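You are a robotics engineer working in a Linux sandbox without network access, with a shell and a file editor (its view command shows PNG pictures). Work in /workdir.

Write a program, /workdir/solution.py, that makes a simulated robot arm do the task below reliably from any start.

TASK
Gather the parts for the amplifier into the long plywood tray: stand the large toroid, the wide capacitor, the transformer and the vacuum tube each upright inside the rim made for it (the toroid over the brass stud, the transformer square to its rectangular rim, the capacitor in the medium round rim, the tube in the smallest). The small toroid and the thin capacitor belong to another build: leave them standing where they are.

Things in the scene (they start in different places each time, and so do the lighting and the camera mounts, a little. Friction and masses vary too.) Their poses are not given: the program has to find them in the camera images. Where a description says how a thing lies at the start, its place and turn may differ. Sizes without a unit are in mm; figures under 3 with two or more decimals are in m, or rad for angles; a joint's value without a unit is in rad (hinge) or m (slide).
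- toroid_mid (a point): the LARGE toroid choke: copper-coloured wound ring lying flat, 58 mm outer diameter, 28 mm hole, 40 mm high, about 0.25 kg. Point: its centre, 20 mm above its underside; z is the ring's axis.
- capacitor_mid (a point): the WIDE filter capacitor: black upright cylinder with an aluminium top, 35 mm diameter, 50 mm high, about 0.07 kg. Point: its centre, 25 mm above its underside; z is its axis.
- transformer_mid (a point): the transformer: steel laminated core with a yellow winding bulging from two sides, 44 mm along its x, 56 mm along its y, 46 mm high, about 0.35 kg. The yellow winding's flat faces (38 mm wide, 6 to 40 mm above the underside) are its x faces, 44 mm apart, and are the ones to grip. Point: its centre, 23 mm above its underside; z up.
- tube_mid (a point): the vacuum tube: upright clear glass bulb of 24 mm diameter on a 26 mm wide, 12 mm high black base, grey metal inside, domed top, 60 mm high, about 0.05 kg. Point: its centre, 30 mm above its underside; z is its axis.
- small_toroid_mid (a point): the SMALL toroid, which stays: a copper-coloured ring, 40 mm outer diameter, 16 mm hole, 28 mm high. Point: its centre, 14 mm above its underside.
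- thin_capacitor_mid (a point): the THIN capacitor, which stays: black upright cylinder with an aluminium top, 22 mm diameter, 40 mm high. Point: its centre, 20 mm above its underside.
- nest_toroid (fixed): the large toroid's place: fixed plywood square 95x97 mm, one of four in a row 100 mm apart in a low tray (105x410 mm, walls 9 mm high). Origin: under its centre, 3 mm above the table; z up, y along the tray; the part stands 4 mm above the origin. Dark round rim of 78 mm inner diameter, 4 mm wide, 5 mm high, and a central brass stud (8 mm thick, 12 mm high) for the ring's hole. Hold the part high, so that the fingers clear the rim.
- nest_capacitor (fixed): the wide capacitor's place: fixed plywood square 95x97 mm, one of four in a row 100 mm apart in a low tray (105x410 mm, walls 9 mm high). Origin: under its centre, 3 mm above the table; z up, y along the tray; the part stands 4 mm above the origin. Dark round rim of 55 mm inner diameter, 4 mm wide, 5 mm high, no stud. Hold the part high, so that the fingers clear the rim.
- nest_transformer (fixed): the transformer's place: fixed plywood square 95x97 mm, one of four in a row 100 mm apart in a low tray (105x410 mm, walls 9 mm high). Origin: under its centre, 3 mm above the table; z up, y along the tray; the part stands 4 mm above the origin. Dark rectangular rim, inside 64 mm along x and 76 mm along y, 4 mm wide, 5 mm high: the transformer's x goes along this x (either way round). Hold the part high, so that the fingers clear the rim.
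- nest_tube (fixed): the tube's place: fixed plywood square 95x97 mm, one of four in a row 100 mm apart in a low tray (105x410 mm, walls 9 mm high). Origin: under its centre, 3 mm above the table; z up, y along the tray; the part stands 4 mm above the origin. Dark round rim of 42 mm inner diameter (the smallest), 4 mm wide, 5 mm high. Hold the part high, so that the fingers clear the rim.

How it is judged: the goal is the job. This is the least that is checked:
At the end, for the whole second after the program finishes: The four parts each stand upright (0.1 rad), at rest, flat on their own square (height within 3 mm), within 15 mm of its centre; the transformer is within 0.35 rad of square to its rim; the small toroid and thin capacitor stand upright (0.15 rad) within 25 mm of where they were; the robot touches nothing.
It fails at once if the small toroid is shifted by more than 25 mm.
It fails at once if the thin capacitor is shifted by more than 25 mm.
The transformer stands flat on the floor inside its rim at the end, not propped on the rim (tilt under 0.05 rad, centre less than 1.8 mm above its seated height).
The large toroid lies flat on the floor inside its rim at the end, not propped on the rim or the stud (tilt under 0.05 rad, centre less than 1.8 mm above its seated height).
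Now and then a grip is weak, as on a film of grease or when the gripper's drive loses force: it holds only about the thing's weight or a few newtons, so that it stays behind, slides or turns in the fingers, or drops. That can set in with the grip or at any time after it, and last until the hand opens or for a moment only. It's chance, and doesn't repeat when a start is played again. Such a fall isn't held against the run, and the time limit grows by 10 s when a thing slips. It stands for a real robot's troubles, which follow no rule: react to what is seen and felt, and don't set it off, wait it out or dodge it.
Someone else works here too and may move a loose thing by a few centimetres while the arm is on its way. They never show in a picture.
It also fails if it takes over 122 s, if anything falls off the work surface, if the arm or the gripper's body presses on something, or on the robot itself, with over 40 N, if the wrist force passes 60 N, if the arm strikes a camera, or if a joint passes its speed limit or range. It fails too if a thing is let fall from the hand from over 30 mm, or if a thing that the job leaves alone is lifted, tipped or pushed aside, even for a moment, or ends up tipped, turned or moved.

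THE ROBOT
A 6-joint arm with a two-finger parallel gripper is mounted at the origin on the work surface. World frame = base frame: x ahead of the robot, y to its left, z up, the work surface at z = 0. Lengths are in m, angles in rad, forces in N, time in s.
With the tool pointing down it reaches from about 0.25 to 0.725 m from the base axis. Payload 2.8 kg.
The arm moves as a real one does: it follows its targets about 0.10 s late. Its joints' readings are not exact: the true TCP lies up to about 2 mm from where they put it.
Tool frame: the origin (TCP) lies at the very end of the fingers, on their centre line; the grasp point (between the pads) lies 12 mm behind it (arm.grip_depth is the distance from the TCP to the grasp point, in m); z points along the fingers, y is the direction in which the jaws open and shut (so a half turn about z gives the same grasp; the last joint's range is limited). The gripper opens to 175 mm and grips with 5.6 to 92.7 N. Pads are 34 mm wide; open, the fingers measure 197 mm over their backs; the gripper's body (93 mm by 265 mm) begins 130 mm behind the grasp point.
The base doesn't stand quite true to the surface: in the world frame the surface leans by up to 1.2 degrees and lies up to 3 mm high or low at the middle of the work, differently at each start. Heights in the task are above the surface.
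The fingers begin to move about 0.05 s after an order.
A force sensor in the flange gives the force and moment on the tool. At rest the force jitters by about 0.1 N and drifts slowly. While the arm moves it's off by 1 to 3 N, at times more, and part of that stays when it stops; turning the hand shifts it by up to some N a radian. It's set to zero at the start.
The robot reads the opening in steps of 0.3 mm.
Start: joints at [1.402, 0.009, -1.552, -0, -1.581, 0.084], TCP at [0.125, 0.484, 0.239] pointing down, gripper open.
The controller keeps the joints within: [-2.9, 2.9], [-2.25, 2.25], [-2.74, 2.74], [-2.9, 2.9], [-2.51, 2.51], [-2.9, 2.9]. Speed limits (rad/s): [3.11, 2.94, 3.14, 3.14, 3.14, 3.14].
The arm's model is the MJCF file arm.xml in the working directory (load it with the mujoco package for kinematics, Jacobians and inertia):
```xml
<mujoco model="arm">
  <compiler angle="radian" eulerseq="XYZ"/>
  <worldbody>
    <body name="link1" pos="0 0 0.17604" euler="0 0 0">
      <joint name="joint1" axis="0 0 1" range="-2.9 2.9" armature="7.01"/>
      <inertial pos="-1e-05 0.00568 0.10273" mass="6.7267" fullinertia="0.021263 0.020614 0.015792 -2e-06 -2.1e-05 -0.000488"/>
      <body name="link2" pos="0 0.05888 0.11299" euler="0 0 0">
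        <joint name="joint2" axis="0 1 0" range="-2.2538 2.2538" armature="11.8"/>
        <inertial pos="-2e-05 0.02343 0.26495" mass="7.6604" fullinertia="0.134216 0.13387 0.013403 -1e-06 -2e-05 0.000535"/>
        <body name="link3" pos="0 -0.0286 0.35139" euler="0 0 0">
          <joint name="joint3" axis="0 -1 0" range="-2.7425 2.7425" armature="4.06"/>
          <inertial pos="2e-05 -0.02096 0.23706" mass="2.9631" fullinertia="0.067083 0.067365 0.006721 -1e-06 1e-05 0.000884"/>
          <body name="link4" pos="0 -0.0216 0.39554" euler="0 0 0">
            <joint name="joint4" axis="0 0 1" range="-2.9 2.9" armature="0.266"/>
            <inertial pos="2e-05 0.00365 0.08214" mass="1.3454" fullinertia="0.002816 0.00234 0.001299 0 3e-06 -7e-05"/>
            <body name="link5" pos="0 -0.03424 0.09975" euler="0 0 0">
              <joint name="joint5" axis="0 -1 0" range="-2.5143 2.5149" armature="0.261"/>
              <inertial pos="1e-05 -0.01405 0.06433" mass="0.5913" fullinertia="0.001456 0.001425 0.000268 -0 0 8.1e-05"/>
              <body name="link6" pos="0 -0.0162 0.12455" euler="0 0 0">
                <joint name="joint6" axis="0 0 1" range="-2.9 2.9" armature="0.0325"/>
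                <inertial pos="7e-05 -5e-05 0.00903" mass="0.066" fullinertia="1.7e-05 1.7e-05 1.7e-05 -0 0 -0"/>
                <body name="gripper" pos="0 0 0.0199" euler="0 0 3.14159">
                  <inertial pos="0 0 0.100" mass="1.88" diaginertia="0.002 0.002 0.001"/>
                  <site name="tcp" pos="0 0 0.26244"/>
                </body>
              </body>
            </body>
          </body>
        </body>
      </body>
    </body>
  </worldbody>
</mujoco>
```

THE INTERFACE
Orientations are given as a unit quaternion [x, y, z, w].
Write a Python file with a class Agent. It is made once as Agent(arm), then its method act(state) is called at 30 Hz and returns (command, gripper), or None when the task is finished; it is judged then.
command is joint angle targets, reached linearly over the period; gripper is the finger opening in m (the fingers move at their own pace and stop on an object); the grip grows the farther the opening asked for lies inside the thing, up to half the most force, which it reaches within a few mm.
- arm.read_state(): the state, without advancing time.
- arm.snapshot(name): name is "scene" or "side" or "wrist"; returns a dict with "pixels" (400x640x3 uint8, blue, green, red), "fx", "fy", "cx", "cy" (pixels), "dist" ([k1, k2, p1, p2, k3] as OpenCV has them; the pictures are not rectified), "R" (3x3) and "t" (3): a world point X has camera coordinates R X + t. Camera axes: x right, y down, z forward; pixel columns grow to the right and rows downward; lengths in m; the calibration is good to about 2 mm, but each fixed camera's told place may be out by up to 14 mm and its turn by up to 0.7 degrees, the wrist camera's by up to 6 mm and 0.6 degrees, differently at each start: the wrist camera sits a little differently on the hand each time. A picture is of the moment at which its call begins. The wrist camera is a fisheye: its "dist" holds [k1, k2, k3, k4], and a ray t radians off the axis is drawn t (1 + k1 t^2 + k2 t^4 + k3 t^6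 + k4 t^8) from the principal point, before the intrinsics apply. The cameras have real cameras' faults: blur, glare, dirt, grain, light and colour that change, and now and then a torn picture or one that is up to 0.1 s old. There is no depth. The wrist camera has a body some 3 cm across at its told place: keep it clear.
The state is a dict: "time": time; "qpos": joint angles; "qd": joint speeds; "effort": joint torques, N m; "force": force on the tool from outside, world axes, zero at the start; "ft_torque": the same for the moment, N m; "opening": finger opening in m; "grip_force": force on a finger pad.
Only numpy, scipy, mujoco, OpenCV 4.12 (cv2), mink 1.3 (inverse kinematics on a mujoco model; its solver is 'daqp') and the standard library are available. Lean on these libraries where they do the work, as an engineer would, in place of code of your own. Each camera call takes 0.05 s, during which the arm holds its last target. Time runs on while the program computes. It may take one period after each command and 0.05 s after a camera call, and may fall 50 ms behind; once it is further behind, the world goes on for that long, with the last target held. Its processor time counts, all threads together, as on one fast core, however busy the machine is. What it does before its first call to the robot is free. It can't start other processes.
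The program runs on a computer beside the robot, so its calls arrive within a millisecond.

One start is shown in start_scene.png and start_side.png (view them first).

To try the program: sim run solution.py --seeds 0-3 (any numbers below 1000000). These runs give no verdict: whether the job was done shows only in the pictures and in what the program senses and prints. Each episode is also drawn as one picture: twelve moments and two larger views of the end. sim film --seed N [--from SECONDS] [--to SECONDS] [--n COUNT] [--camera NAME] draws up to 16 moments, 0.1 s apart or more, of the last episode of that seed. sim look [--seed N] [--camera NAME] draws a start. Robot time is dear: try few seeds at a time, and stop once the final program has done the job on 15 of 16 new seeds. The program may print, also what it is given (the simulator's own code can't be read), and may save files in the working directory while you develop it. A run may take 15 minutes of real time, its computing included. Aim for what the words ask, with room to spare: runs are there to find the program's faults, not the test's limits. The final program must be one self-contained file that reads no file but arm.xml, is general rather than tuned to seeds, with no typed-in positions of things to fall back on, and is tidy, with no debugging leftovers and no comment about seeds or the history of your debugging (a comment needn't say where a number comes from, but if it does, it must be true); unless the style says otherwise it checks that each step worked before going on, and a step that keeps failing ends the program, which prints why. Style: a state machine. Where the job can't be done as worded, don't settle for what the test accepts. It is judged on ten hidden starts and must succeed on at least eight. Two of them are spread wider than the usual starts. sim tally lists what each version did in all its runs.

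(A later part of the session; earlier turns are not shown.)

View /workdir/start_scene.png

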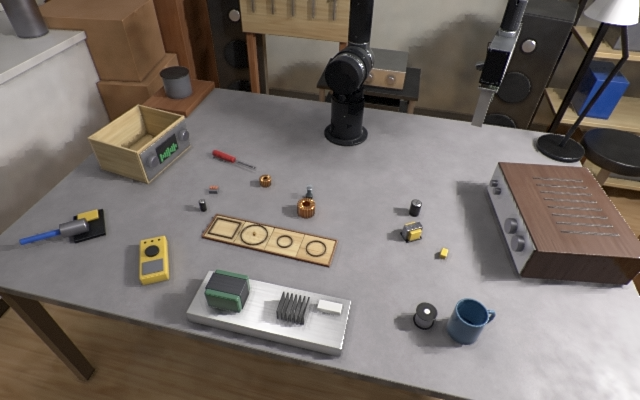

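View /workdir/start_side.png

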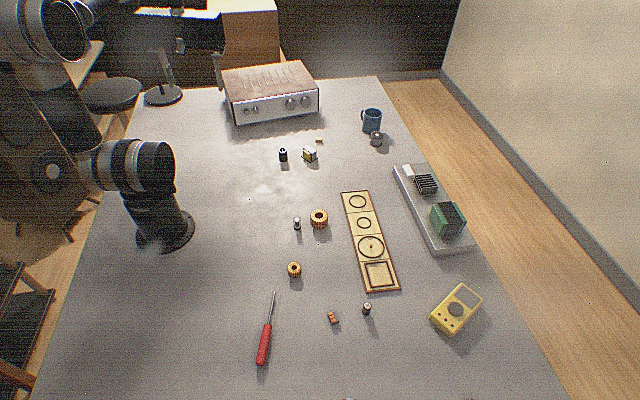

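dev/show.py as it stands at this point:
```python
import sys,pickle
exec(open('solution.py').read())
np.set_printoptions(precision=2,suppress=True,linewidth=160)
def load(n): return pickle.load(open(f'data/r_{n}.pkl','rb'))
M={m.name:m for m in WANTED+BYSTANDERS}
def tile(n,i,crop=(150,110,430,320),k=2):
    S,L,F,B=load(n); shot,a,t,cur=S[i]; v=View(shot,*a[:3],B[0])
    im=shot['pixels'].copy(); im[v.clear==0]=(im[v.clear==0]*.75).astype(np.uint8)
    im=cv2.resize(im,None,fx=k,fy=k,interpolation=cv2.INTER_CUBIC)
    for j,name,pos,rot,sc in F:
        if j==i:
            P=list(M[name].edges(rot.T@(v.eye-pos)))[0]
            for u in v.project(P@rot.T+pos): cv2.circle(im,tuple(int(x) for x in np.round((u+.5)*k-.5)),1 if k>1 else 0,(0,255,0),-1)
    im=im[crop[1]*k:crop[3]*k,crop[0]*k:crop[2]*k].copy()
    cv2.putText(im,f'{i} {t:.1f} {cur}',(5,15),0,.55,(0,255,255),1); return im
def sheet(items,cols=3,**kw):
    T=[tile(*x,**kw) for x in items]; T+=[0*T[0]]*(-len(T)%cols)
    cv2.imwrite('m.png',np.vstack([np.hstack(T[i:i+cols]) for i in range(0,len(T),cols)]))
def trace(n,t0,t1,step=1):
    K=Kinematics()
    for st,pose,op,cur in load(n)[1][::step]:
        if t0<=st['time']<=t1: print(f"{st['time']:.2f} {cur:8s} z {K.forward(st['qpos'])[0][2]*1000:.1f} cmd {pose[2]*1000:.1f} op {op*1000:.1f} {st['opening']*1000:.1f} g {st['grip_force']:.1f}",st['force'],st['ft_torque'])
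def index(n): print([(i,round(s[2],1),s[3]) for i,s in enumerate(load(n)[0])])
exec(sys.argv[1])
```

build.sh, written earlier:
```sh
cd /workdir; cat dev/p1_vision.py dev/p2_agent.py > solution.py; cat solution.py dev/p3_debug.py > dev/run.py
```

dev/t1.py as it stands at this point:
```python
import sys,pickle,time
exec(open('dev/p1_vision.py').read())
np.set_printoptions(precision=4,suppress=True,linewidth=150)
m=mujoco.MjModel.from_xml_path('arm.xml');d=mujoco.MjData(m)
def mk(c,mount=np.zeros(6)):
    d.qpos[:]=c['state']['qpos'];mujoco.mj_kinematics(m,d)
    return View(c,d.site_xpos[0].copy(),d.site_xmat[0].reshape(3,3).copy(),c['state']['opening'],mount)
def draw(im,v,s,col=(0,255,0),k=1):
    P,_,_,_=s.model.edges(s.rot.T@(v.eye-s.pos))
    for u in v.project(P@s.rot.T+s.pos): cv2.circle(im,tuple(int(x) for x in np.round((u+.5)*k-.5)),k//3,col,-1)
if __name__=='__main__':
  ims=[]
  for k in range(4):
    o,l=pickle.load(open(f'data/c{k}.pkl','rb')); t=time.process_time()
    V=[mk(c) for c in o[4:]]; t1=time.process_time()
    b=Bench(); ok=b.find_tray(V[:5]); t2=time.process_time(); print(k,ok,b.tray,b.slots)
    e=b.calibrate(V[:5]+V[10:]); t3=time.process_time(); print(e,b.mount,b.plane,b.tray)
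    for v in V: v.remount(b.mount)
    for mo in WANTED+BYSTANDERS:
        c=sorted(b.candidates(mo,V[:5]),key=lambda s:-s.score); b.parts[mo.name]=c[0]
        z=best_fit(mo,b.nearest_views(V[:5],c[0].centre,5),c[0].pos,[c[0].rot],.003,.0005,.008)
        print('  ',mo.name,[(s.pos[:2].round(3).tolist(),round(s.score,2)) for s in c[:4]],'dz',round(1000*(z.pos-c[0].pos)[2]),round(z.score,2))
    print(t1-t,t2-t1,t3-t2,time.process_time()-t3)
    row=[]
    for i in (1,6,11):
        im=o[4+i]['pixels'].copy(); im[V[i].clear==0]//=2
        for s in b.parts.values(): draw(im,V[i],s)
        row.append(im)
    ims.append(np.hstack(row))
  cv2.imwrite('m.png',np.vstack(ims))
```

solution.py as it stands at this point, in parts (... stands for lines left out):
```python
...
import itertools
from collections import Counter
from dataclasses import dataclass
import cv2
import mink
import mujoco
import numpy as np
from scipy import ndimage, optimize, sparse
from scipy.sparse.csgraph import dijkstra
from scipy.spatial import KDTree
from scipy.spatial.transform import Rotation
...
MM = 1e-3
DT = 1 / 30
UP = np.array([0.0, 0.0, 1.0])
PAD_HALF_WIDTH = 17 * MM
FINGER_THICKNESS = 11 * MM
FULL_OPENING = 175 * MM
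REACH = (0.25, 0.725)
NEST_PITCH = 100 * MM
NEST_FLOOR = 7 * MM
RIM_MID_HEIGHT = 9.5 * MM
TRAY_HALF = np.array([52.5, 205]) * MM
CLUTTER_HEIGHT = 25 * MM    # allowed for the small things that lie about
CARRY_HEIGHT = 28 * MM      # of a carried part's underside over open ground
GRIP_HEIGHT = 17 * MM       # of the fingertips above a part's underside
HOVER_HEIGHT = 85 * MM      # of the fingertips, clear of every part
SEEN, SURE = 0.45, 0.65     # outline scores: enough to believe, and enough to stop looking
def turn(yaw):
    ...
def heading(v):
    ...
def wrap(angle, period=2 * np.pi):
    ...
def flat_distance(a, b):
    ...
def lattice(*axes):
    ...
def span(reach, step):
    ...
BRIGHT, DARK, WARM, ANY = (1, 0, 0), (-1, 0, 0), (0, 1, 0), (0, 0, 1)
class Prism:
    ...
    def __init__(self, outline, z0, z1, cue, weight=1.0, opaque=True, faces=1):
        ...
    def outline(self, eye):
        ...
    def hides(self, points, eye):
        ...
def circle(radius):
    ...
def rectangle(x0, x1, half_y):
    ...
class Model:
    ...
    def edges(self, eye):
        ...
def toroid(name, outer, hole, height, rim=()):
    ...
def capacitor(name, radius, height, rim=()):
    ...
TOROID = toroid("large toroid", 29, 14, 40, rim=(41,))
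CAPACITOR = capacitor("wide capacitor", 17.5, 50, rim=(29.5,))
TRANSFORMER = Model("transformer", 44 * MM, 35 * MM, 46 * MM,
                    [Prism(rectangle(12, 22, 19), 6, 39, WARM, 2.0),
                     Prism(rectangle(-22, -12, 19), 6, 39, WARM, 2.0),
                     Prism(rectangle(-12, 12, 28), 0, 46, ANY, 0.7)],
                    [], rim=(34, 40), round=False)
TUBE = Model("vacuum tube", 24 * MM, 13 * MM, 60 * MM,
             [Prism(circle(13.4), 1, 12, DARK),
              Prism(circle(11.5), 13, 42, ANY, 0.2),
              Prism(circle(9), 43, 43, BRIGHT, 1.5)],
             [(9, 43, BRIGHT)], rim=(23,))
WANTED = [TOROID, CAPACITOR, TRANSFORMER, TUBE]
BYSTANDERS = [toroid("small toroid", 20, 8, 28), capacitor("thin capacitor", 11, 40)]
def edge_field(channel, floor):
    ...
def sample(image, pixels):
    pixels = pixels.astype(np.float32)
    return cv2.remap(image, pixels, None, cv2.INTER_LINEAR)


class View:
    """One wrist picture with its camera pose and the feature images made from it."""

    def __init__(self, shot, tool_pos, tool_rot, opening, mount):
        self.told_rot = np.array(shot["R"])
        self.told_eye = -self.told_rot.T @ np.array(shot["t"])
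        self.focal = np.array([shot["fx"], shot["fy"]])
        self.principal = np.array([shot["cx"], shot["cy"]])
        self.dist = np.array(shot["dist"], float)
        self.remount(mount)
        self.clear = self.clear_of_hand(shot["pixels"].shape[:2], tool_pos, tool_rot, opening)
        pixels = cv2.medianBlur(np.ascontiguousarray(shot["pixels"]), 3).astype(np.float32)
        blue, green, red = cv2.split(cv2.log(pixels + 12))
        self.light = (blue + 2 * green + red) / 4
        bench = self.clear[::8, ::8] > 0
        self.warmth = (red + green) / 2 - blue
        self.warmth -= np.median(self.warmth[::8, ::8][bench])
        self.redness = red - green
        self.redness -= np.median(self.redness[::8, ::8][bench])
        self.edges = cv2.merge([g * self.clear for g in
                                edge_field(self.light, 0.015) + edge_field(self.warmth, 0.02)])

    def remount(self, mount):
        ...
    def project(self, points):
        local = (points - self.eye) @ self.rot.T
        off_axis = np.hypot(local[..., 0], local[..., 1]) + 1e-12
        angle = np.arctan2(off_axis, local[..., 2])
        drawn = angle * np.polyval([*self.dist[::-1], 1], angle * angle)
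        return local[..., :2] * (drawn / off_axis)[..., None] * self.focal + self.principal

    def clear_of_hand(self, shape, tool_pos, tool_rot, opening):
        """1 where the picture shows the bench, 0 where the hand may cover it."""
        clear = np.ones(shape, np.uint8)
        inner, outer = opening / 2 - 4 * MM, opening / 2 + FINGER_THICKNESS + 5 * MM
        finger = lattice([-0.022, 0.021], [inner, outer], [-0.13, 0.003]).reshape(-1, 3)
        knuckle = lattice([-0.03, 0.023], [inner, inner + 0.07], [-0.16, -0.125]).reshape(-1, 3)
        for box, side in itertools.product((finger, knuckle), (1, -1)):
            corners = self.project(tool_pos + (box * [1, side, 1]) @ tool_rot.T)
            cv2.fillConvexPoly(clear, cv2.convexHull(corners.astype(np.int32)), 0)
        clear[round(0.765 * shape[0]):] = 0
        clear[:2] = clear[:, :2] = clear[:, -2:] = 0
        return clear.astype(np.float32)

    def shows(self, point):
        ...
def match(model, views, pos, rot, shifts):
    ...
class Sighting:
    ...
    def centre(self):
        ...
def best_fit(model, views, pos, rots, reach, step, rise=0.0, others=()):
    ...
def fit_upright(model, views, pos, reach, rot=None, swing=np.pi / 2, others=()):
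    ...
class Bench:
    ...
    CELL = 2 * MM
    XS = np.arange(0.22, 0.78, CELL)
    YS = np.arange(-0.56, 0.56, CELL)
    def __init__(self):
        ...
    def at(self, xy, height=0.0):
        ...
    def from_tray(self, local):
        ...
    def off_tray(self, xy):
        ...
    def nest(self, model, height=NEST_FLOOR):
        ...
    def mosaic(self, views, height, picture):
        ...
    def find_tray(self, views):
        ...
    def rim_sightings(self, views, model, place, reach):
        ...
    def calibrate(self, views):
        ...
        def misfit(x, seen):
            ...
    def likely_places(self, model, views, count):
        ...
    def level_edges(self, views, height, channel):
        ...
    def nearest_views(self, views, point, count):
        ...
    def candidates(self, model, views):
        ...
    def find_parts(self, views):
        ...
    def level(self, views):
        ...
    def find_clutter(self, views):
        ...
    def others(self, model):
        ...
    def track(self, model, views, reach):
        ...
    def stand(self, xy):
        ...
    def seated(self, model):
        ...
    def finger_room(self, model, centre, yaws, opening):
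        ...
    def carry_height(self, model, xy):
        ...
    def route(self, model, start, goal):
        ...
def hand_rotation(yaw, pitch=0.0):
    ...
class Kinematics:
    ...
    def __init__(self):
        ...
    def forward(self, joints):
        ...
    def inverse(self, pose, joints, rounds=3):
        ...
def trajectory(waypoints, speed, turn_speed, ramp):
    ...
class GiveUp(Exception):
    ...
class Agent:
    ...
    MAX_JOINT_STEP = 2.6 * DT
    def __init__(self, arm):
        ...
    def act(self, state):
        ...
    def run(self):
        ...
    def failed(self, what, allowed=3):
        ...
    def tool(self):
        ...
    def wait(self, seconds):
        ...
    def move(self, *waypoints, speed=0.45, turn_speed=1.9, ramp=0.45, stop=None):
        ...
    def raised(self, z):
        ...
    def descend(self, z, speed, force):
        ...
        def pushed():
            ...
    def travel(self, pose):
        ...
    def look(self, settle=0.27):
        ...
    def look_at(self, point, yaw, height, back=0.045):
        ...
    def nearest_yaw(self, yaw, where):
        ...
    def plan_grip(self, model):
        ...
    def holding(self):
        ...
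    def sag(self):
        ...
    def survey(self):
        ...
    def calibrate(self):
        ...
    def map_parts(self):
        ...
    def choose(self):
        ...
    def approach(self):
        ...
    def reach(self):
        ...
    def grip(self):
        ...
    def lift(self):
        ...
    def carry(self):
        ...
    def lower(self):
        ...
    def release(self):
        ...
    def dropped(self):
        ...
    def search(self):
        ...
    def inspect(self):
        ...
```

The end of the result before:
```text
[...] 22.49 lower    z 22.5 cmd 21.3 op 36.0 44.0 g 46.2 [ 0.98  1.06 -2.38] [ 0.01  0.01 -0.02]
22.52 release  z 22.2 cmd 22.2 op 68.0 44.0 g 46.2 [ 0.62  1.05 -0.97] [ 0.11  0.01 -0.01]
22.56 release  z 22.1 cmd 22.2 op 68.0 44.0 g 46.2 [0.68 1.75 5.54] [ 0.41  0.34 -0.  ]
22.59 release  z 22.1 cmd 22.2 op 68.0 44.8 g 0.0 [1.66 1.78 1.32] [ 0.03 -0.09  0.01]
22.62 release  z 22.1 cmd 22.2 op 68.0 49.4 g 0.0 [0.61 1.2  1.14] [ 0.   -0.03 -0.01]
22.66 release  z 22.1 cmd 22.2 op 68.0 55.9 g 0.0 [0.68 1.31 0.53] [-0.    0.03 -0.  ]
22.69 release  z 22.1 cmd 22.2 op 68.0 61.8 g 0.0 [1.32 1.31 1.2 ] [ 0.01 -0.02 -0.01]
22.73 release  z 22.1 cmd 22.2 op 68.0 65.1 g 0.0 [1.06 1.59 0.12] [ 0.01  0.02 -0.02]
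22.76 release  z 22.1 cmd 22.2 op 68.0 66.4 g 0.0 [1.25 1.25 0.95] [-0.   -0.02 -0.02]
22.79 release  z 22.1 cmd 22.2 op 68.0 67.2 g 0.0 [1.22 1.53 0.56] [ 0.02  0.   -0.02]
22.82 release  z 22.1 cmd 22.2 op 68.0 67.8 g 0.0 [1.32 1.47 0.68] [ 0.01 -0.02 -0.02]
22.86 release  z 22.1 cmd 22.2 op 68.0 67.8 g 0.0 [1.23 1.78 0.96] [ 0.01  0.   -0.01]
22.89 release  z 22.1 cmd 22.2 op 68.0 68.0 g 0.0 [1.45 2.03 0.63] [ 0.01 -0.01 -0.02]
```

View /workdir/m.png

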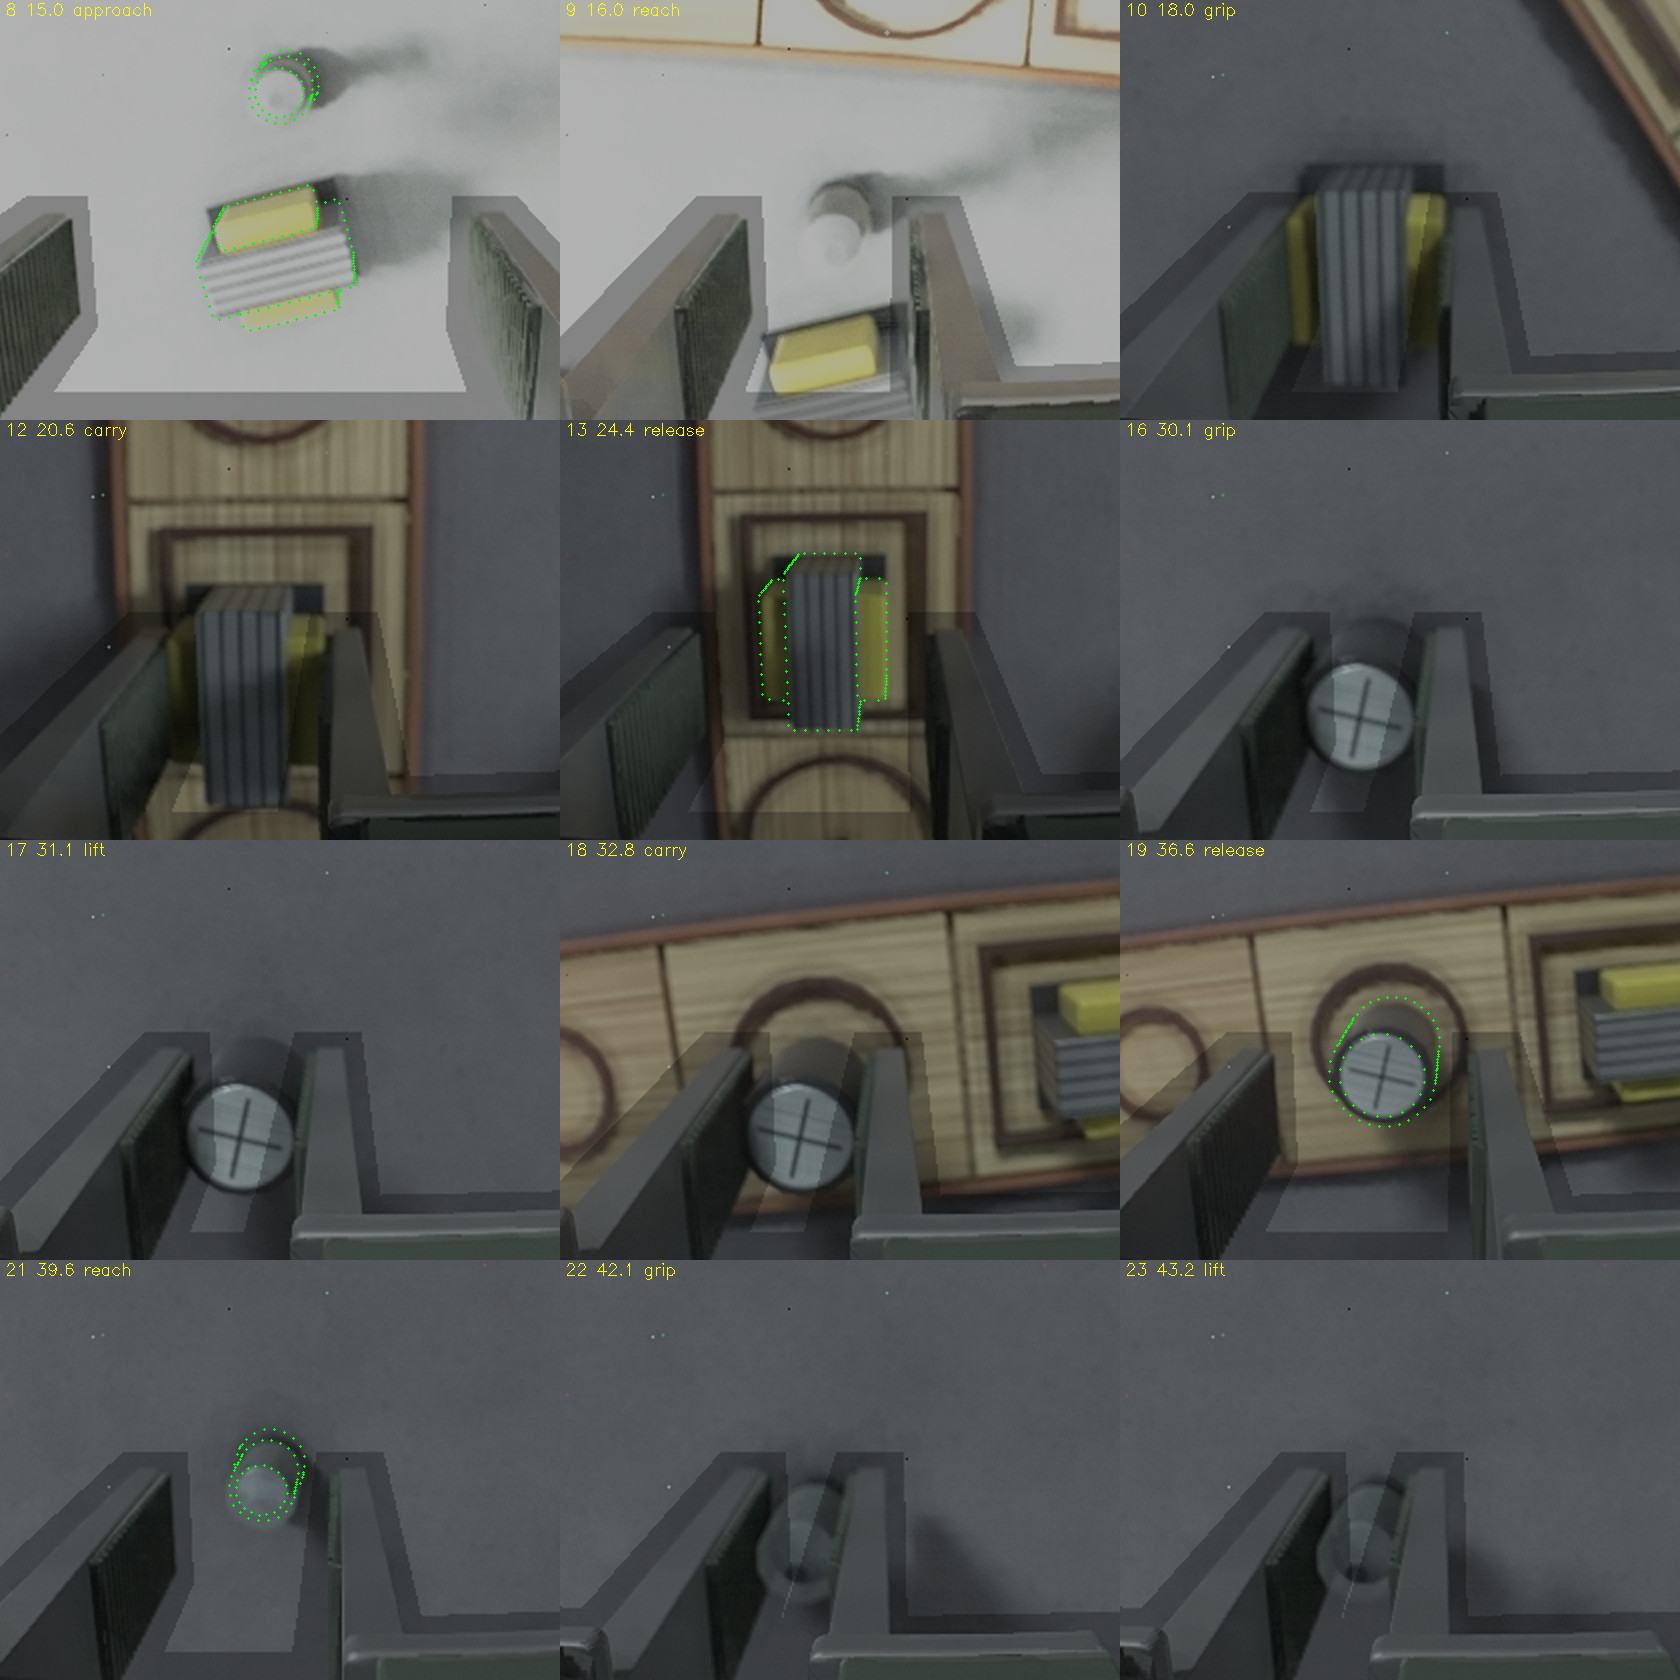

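```bash
cd /workdir; python - <<'E'
s=open('dev/p1_vision.py').read()
s=s.replace('''    def __init__(self, shot, tool_pos, tool_rot, opening, mount):''','''    def __init__(self, shot, tool_pos, tool_rot, opening, mount, holding=False):''')
s=s.replace('''tool_pos, tool_rot, opening)
        pixels''','''tool_pos, tool_rot, opening, holding)
        pixels''')
s=s.replace('''    def clear_of_hand(self, shape, tool_pos, tool_rot, opening):
        """1 where the picture shows the bench, 0 where the hand may cover it."""''','''    def clear_of_hand(self, shape, tool_pos, tool_rot, opening, holding):
        """0 where the hand may cover the bench or, if it is holding one, the part; else 1."""''')
s=s.replace('''        inner, outer = opening / 2 - 4 * MM,''','''        inner, outer = opening / 2 - (1 if holding else 4) * MM,''')
s=s.replace('''        for box, side in itertools.product((finger, knuckle), (1, -1)):''','''        camera_side = np.sign((self.eye - tool_pos) @ tool_rot[:, 1])
        for box, side in itertools.product((finger, knuckle), [camera_side] if holding else [1, -1]):''')
open('dev/p1_vision.py','w').write(s)
E
sh dev/build.sh; cat > dev/t3.py <<'E'
import sys; sys.argv=['','pass']
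exec(open('dev/show.py').read())
def mkfield(sig,fl):
    def ef(channel,floor):
        smooth = cv2.GaussianBlur(channel, (0, 0), sig)
        gx, gy = (cv2.Sobel(smooth, cv2.CV_32F, *d, scale=1 / 8) for d in ((1, 0), (0, 1)))
        power = gx * gx + gy * gy
        scale = np.sqrt(0.6 * power + 0.6 * cv2.GaussianBlur(power, (0, 0), 2.5) + (floor*fl) ** 2)
        return [gx / scale, gy / scale]
    return ef
for sig,fl in((.9,1),(1.2,.5),(1.2,.25),(1.6,.25),(1.6,.12)):
    edge_field=mkfield(sig,fl); print(sig,fl)
    for n,ids in(('6654_117',(8,9)),('6596_703',(20,21))):
        S,L,F,B=load(n); _,name,pos,rot,_=[f for f in F if f[0]==ids[0]][0]
        for i in ids:
            v=View(S[i][0],*S[i][1][:3],B[0]); sh=lattice(span(.06,.001),span(.06,.001),[0]).reshape(-1,3)
            sc=match(TUBE,[v],pos,rot,sh); far=np.linalg.norm(sh,axis=1)>.006
            print('  ',n,i,round(sc[~far].max(),2),round(sc[far].max(),2),sh[sc.argmax()]*1000)
    for j,ids in((21,(22,23)),(26,(27,28)),(15,(16,17,18)),(9,(10,11,12))):
        _,name,pos,rot,_=[f for f in F if f[0]==j][0]; p0,r0=S[ids[0]][1][:2]
        for i in ids:
            p,r=S[i][1][:2]; v=View(S[i][0],*S[i][1][:3],B[0],True)
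            sh=lattice(np.arange(4,-32,-2)*MM,span(MM,MM),span(MM,MM))[...,::-1].reshape(-1,3)
            print('  ',name[:6],i,match(M[name],[v],p+r@r0.T@(pos-p0),r@r0.T@rot,sh).reshape(-1,9).max(1))
E
python dev/t3.py
```

```text
0.9 1
   6654_117 8 0.57 0.42 [0. 0. 0.]
   6654_117 9 0.38 0.37 [0. 0. 0.]
   6596_703 20 0.66 0.33 [0. 0. 0.]
   6596_703 21 0.6 0.47 [0. 1. 0.]
   vacuum 22 [0.09 0.08 0.14 0.21 0.22 0.2  0.24 0.25 0.22 0.18 0.17 0.21 0.26 0.31 0.36 0.41 0.45 0.46]
   vacuum 23 [0.07 0.05 0.14 0.2  0.2  0.19 0.2  0.22 0.2  0.18 0.12 0.16 0.19 0.25 0.3  0.34 0.37 0.37]
   vacuum 27 [0.08 0.12 0.2  0.22 0.24 0.24 0.24 0.25 0.22 0.17 0.17 0.2  0.25 0.31 0.35 0.38 0.43 0.47]
   vacuum 28 [0.04 0.09 0.16 0.23 0.21 0.19 0.19 0.19 0.18 0.14 0.1  0.13 0.16 0.23 0.28 0.32 0.36 0.39]
   wide c 16 [ 0.69  0.74  0.73  0.71  0.72  0.59  0.36  0.17  0.04 -0.02 -0.02  0.01 -0.04 -0.12 -0.12 -0.07  0.03  0.15]
   wide c 17 [ 0.65  0.74  0.74  0.74  0.77  0.65  0.36  0.13  0.02 -0.02 -0.01  0.03 -0.02 -0.09 -0.11 -0.12 -0.08  0.02]
   wide c 18 [ 0.68  0.76  0.77  0.77  0.78  0.69  0.44  0.2   0.05  0.    0.02  0.02 -0.03 -0.07 -0.06 -0.06 -0.08  0.01]
   transf 10 [0.92 0.91 0.93 0.93 0.92 0.86 0.78 0.71 0.65 0.58 0.54 0.52 0.48 0.44 0.39 0.37 0.36 0.32]
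   transf 11 [0.92 0.93 0.94 0.94 0.93 0.89 0.81 0.71 0.64 0.59 0.52 0.47 0.44 0.4  0.38 0.37 0.36 0.34]
   transf 12 [0.8  0.86 0.86 0.86 0.87 0.86 0.8  0.72 0.62 0.54 0.5  0.49 0.48 0.45 0.4  0.32 0.24 0.18]
1.2 0.5
   6654_117 8 0.6 0.45 [0. 0. 0.]
   6654_117 9 0.39 0.41 [-42.  -5.   0.]
   6596_703 20 0.67 0.35 [0. 0. 0.]
   6596_703 21 0.65 0.55 [0. 1. 0.]
   vacuum 22 [0.12 0.11 0.14 0.22 0.25 0.23 0.27 0.3  0.28 0.23 0.22 0.27 0.34 0.4  0.45 0.48 0.52 0.53]
   vacuum 23 [0.1  0.07 0.15 0.22 0.24 0.23 0.24 0.26 0.23 0.2  0.16 0.2  0.24 0.31 0.35 0.4  0.42 0.42]
   vacuum 27 [0.1  0.12 0.2  0.24 0.27 0.27 0.28 0.29 0.26 0.21 0.21 0.25 0.32 0.38 0.42 0.46 0.5  0.53]
   vacuum 28 [0.06 0.1  0.17 0.24 0.25 0.23 0.23 0.24 0.21 0.16 0.14 0.17 0.21 0.28 0.33 0.38 0.41 0.44]
   wide c 16 [ 0.7   0.75  0.74  0.72  0.73  0.6   0.4   0.22  0.08 -0.01 -0.    0.01 -0.05 -0.13 -0.12 -0.04  0.07  0.2 ]
   wide c 17 [ 0.68  0.76  0.76  0.76  0.79  0.67  0.41  0.19  0.05 -0.02  0.01  0.04 -0.02 -0.1  -0.13 -0.15 -0.08  0.02]
   wide c 18 [ 0.7   0.78  0.79  0.79  0.8   0.71  0.48  0.25  0.08  0.    0.02  0.02 -0.03 -0.08 -0.08 -0.09 -0.1   0.01]
   transf 10 [0.94 0.93 0.95 0.95 0.93 0.88 0.82 0.76 0.69 0.63 0.59 0.56 0.51 0.46 0.42 0.39 0.38 0.33]
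   transf 11 [0.94 0.94 0.96 0.96 0.95 0.9  0.84 0.76 0.71 0.64 0.56 0.51 0.47 0.43 0.4  0.4  0.39 0.36]
   transf 12 [0.83 0.88 0.88 0.89 0.9  0.88 0.83 0.76 0.68 0.61 0.55 0.51 0.49 0.45 0.4  0.33 0.25 0.17]
1.2 0.25
   6654_117 8 0.63 0.46 [0. 0. 0.]
   6654_117 9 0.4 0.43 [-42.  -5.   0.]
   6596_703 20 0.68 0.4 [0. 0. 0.]
   6596_703 21 0.67 0.57 [0. 1. 0.]
   vacuum 22 [0.13 0.12 0.14 0.23 0.26 0.24 0.28 0.31 0.29 0.24 0.23 0.29 0.36 0.43 0.47 0.51 0.55 0.56]
   vacuum 23 [0.11 0.08 0.16 0.23 0.25 0.24 0.26 0.29 0.25 0.21 0.18 0.22 0.27 0.33 0.38 0.42 0.44 0.45]
   vacuum 27 [0.11 0.12 0.21 0.25 0.28 0.28 0.29 0.3  0.27 0.22 0.22 0.27 0.34 0.41 0.45 0.48 0.52 0.56]
   vacuum 28 [0.07 0.1  0.18 0.26 0.26 0.24 0.25 0.26 0.22 0.18 0.16 0.18 0.23 0.3  0.35 0.4  0.43 0.46]
   wide c 16 [ 0.71  0.75  0.74  0.72  0.73  0.61  0.4   0.22  0.08 -0.    0.    0.02 -0.05 -0.13 -0.11 -0.03  0.09  0.22]
   wide c 17 [ 0.68  0.77  0.77  0.77  0.79  0.68  0.41  0.19  0.05 -0.01  0.02  0.05 -0.01 -0.09 -0.14 -0.16 -0.08  0.03]
   wide c 18 [ 0.71  0.79  0.79  0.79  0.81  0.71  0.48  0.25  0.08  0.    0.03  0.02 -0.03 -0.08 -0.09 -0.1  -0.11  0.01]
   transf 10 [0.94 0.93 0.95 0.95 0.94 0.89 0.82 0.77 0.7  0.64 0.6  0.57 0.52 0.47 0.42 0.4  0.39 0.34]
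   transf 11 [0.95 0.95 0.96 0.96 0.95 0.91 0.84 0.77 0.71 0.64 0.57 0.52 0.49 0.44 0.41 0.41 0.4  0.37]
   transf 12 [0.83 0.89 0.89 0.9  0.9  0.89 0.84 0.77 0.68 0.62 0.56 0.52 0.49 0.46 0.4  0.33 0.25 0.17]
1.6 0.25
   6654_117 8 0.6 0.46 [0. 0. 0.]
   6654_117 9 0.4 0.45 [-39.  -5.   0.]
   6596_703 20 0.66 0.38 [0. 0. 0.]
   6596_703 21 0.66 0.61 [1. 1. 0.]
   vacuum 22 [0.16 0.15 0.15 0.2  0.25 0.25 0.3  0.33 0.32 0.28 0.27 0.33 0.4  0.47 0.51 0.54 0.57 0.57]
   vacuum 23 [0.13 0.11 0.14 0.21 0.25 0.26 0.28 0.3  0.27 0.22 0.2  0.24 0.3  0.37 0.41 0.44 0.46 0.47]
   vacuum 27 [0.14 0.14 0.2  0.25 0.28 0.28 0.31 0.33 0.3  0.27 0.26 0.31 0.38 0.44 0.49 0.52 0.54 0.57]
   vacuum 28 [0.09 0.1  0.17 0.24 0.27 0.27 0.27 0.28 0.26 0.21 0.18 0.21 0.27 0.33 0.39 0.42 0.46 0.47]
   wide c 16 [ 0.72  0.75  0.74  0.73  0.72  0.61  0.44  0.27  0.13  0.03  0.01  0.   -0.05 -0.13 -0.11 -0.01  0.12  0.24]
   wide c 17 [ 0.72  0.78  0.78  0.78  0.79  0.69  0.46  0.25  0.1   0.01  0.03  0.03 -0.02 -0.09 -0.14 -0.16 -0.06  0.05]
   wide c 18 [ 0.73  0.8   0.8   0.8   0.81  0.72  0.53  0.32  0.13  0.02  0.03  0.01 -0.03 -0.08 -0.1  -0.12 -0.09  0.01]
   transf 10 [0.93 0.92 0.94 0.94 0.93 0.89 0.84 0.79 0.74 0.68 0.64 0.6  0.55 0.5  0.45 0.42 0.38 0.33]
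   transf 11 [0.94 0.94 0.95 0.95 0.94 0.91 0.86 0.81 0.75 0.68 0.61 0.56 0.52 0.47 0.44 0.42 0.4  0.35]
   transf 12 [0.84 0.89 0.88 0.88 0.89 0.88 0.85 0.8  0.73 0.66 0.6  0.54 0.5  0.45 0.39 0.32 0.25 0.17]
1.6 0.12
   6654_117 8 0.61 0.46 [0. 0. 0.]
   6654_117 9 0.41 0.48 [-39.  -5.   0.]
   6596_703 20 0.67 0.43 [0. 0. 0.]
   6596_703 21 0.67 0.62 [1. 1. 0.]
   vacuum 22 [0.16 0.15 0.15 0.2  0.25 0.25 0.31 0.33 0.32 0.28 0.28 0.34 0.41 0.48 0.52 0.55 0.58 0.58]
   vacuum 23 [0.14 0.12 0.15 0.22 0.26 0.26 0.28 0.31 0.29 0.23 0.21 0.25 0.31 0.37 0.42 0.46 0.48 0.48]
   vacuum 27 [0.14 0.14 0.2  0.26 0.29 0.28 0.31 0.33 0.31 0.27 0.27 0.32 0.39 0.45 0.5  0.53 0.55 0.58]
   vacuum 28 [0.1  0.11 0.17 0.25 0.28 0.27 0.28 0.29 0.27 0.22 0.19 0.22 0.28 0.34 0.39 0.43 0.47 0.49]
   wide c 16 [ 0.72  0.75  0.74  0.73  0.72  0.61  0.44  0.27  0.13  0.03  0.01  0.01 -0.05 -0.13 -0.1   0.    0.13  0.24]
   wide c 17 [ 0.72  0.78  0.78  0.78  0.79  0.69  0.46  0.26  0.1   0.01  0.03  0.04 -0.01 -0.09 -0.14 -0.15 -0.05  0.05]
   wide c 18 [ 0.73  0.8   0.8   0.8   0.81  0.72  0.53  0.32  0.13  0.02  0.03  0.01 -0.03 -0.08 -0.1  -0.13 -0.09  0.01]
   transf 10 [0.93 0.93 0.94 0.94 0.93 0.9  0.85 0.8  0.74 0.68 0.64 0.6  0.55 0.5  0.45 0.42 0.39 0.34]
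   transf 11 [0.94 0.94 0.95 0.95 0.94 0.91 0.86 0.81 0.75 0.68 0.61 0.57 0.52 0.48 0.44 0.43 0.41 0.36]
   transf 12 [0.84 0.89 0.89 0.89 0.89 0.89 0.85 0.8  0.73 0.67 0.6  0.55 0.5  0.45 0.39 0.32 0.25 0.17]
```

```bash
cd /workdir; python dev/show.py "
T=[]
for n,i in [('6654_117',8),('6654_117',9),('6596_703',20),('6596_703',21),('6596_703',22),('6596_703',23),('6596_703',24),('6596_703',28)]:
    S,L,F,B=load(n); v=View(S[i][0],*S[i][1][:3],B[0]); pos=[f for f in F if f[1]==TUBE.name][0][2]
    u=v.project(pos+[0,0,.03+(.028 if i in (23,28) else 0)])
    im=cv2.getRectSubPix(S[i][0]['pixels'],(90,90),tuple(map(float,u))).astype(float); lo,hi=np.percentile(im[20:70,20:70],[1,99.5])
    T.append(cv2.resize(np.clip((im-lo)/(hi-lo)*255,0,255).astype(np.uint8),(450,450),interpolation=cv2.INTER_CUBIC))
cv2.imwrite('m.png',np.vstack([np.hstack(T[:4]),np.hstack(T[4:])]))"
```

View /workdir/m.png

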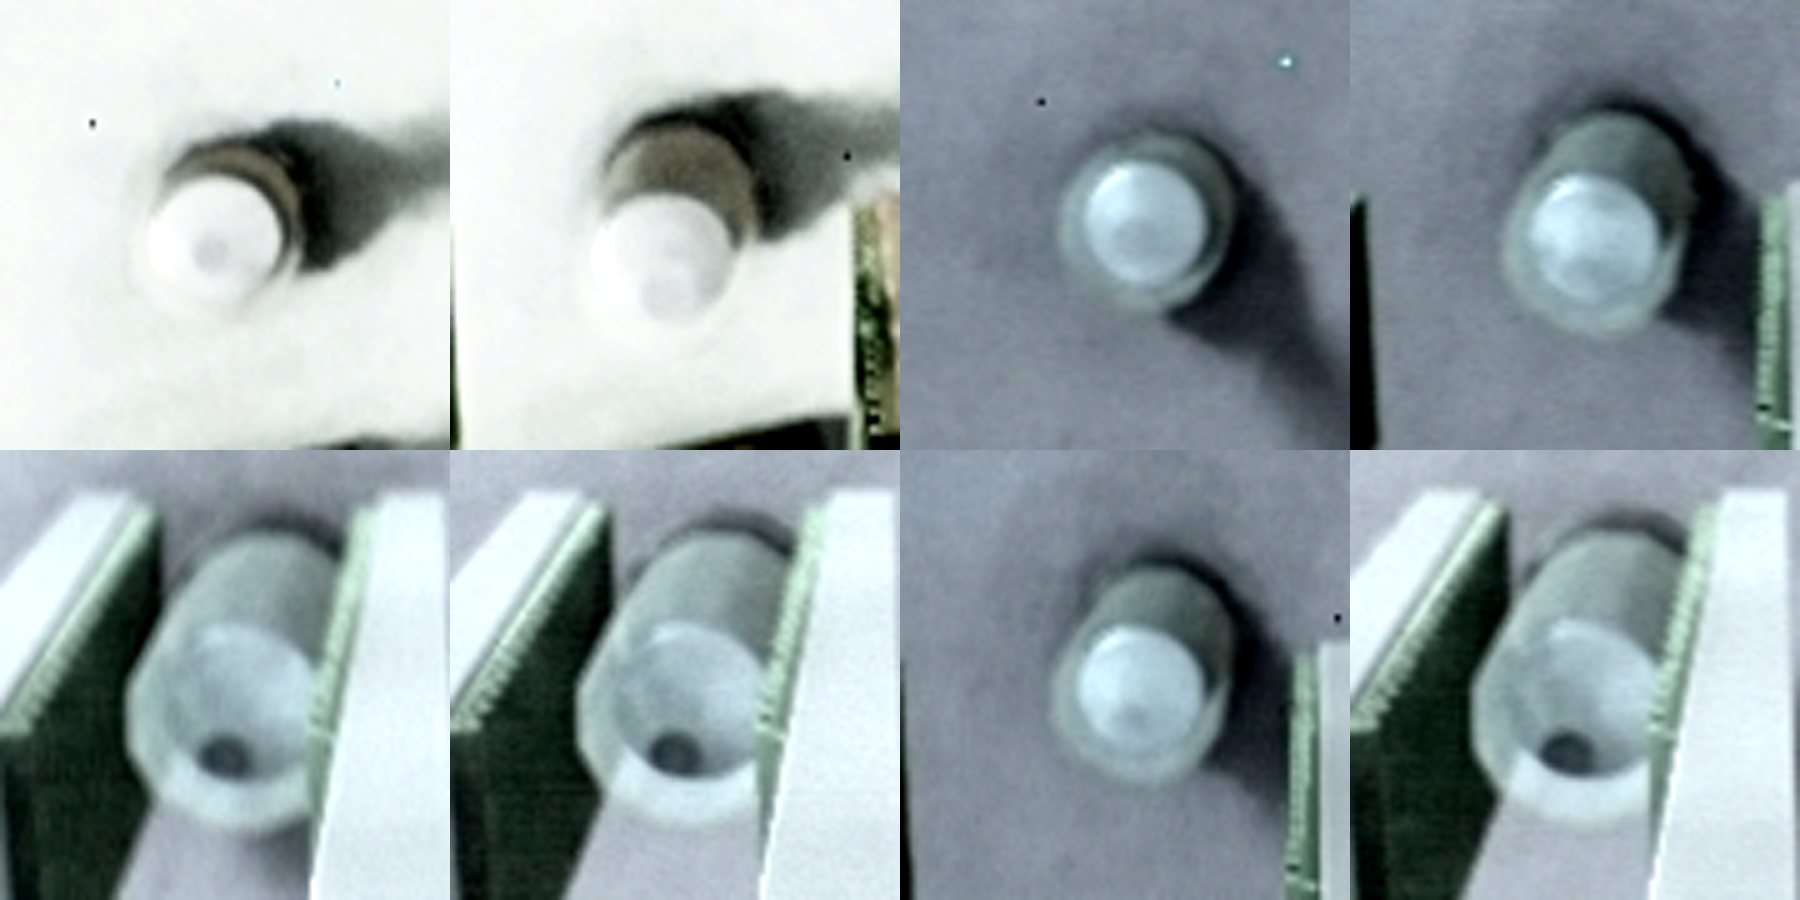

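```bash
cd /workdir; cat > dev/t4.py <<'E'
__name__='x'
import sys; sys.argv=['','pass']
exec(open('dev/t1.py').read().replace("exec(open('dev/p1_vision.py').read())","exec(open('dev/show.py').read())"))
def mkfield(sig,fl):
    def ef(channel,floor):
        smooth = cv2.GaussianBlur(channel, (0, 0), sig)
        gx, gy = (cv2.Sobel(smooth, cv2.CV_32F, *d, scale=1 / 8) for d in ((1, 0), (0, 1)))
        power = gx * gx + gy * gy
        scale = np.sqrt(0.6 * power + 0.6 * cv2.GaussianBlur(power, (0, 0), 2.5) + (floor*fl) ** 2)
        return [gx / scale, gy / scale]
    return ef
edge_field=mkfield(.9,.4)
C=[]
for k in range(4):
    o,l=pickle.load(open(f'data/c{k}.pkl','rb'));V=[mk(c) for c in o[4:]]
    b=Bench(); b.find_tray(V[:5]); b.calibrate(V[:5]+V[10:])
    for v in V: v.remount(b.mount)
    b.find_parts(V[:5]); p=b.parts[TUBE.name]
    C+=[(v,p.pos) for v in b.nearest_views(V,p.centre,6)]
for n,ids in(('6654_117',(8,9)),('6596_703',(20,21))):
    S,L,F,B=load(n); pos=[f for f in F if f[0]==ids[0]][0][2]
    C+=[(View(S[i][0],*S[i][1][:3],B[0]),pos) for i in ids]
sh=lattice(span(.04,.001),span(.04,.001),[0]).reshape(-1,3); d=np.linalg.norm(sh,axis=1)
def near(r,z,w):
    p=Prism(circle(r),z,z,BRIGHT,w); n=p.points*[1,1,0]; p.face_b=-n/np.linalg.norm(n,axis=1)[:,None]; return p
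def ev(name,pr):
    mo=Model('',0,0,0,pr,[]); r=[]
    for v,pos in C:
        sc=match(mo,[v],pos,np.eye(3),sh); r.append((sc[d<.003].max(),sc[d>.006].max()))
    r=np.array(r); m=r[:,0]-r[:,1]; print(name,'true',r[:,0].mean().round(2),r[:,0].min().round(2),'false',r[:,1].mean().round(2),r[:,1].max().round(2),'margin',np.sort(m)[:5].round(2),m[-4:].round(2),r[-4:,0].round(2))
ev('old',TUBE.prisms)
for rg,top in ((11.5,50),(11.8,48)):
 for wg in (.4,.8):
  for wd,wn in ((1.5,0),(.8,1.2),(.4,1.6)):
    ev((rg,wg,wd,wn),[Prism(circle(13.6),1,12,DARK,opaque=False),Prism(circle(rg),12,top,BRIGHT,wg,opaque=False),Prism(circle(rg),13,42,ANY,0),Prism(circle(9),43,43,BRIGHT,wd),near(9,43,wn)])
E
python dev/t4.py
```

```text
old true 0.73 0.33 false 0.47 0.64 margin [-0.05 -0.    0.1   0.12  0.14] [ 0.28 -0.    0.33  0.12] [0.62 0.38 0.68 0.65]
(11.5, 0.4, 1.5, 0) true 0.65 0.27 false 0.34 0.47 margin [0.01 0.08 0.23 0.23 0.26] [0.23 0.08 0.4  0.3 ] [0.53 0.36 0.7  0.69]
(11.5, 0.4, 0.8, 1.2) true 0.68 0.33 false 0.37 0.51 margin [-0.    0.17  0.2   0.24  0.25] [0.27 0.17 0.33 0.27] [0.59 0.5  0.69 0.72]
(11.5, 0.4, 0.4, 1.6) true 0.68 0.41 false 0.38 0.53 margin [0.03 0.14 0.2  0.2  0.23] [0.28 0.23 0.28 0.25] [0.61 0.57 0.67 0.72]
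(11.5, 0.8, 1.5, 0) true 0.61 0.29 false 0.28 0.38 margin [0.03 0.13 0.16 0.19 0.22] [0.22 0.13 0.43 0.39] [0.49 0.36 0.71 0.72]
(11.5, 0.8, 0.8, 1.2) true 0.62 0.37 false 0.31 0.42 margin [0.05 0.18 0.2  0.2  0.21] [0.24 0.21 0.38 0.35] [0.53 0.48 0.7  0.74]
(11.5, 0.8, 0.4, 1.6) true 0.63 0.38 false 0.31 0.43 margin [0.08 0.15 0.15 0.16 0.18] [0.24 0.26 0.34 0.34] [0.54 0.54 0.68 0.74]
(11.8, 0.4, 1.5, 0) true 0.65 0.29 false 0.34 0.46 margin [0.01 0.05 0.19 0.21 0.21] [0.21 0.05 0.41 0.29] [0.53 0.35 0.72 0.7 ]
(11.8, 0.4, 0.8, 1.2) true 0.67 0.31 false 0.37 0.51 margin [0.02 0.13 0.19 0.22 0.23] [0.25 0.13 0.33 0.26] [0.59 0.49 0.71 0.72]
(11.8, 0.4, 0.4, 1.6) true 0.68 0.39 false 0.38 0.52 margin [0.06 0.13 0.16 0.2  0.23] [0.26 0.2  0.28 0.24] [0.6  0.56 0.68 0.72]
(11.8, 0.8, 1.5, 0) true 0.59 0.32 false 0.29 0.4 margin [0.08 0.1  0.14 0.16 0.2 ] [0.2  0.1  0.45 0.38] [0.48 0.35 0.72 0.72]
(11.8, 0.8, 0.8, 1.2) true 0.61 0.35 false 0.3 0.41 margin [0.1  0.15 0.16 0.17 0.18] [0.21 0.17 0.4  0.35] [0.52 0.47 0.72 0.75]
(11.8, 0.8, 0.4, 1.6) true 0.61 0.38 false 0.31 0.41 margin [0.1  0.13 0.13 0.16 0.2 ] [0.22 0.23 0.37 0.35] [0.53 0.52 0.71 0.75]
```

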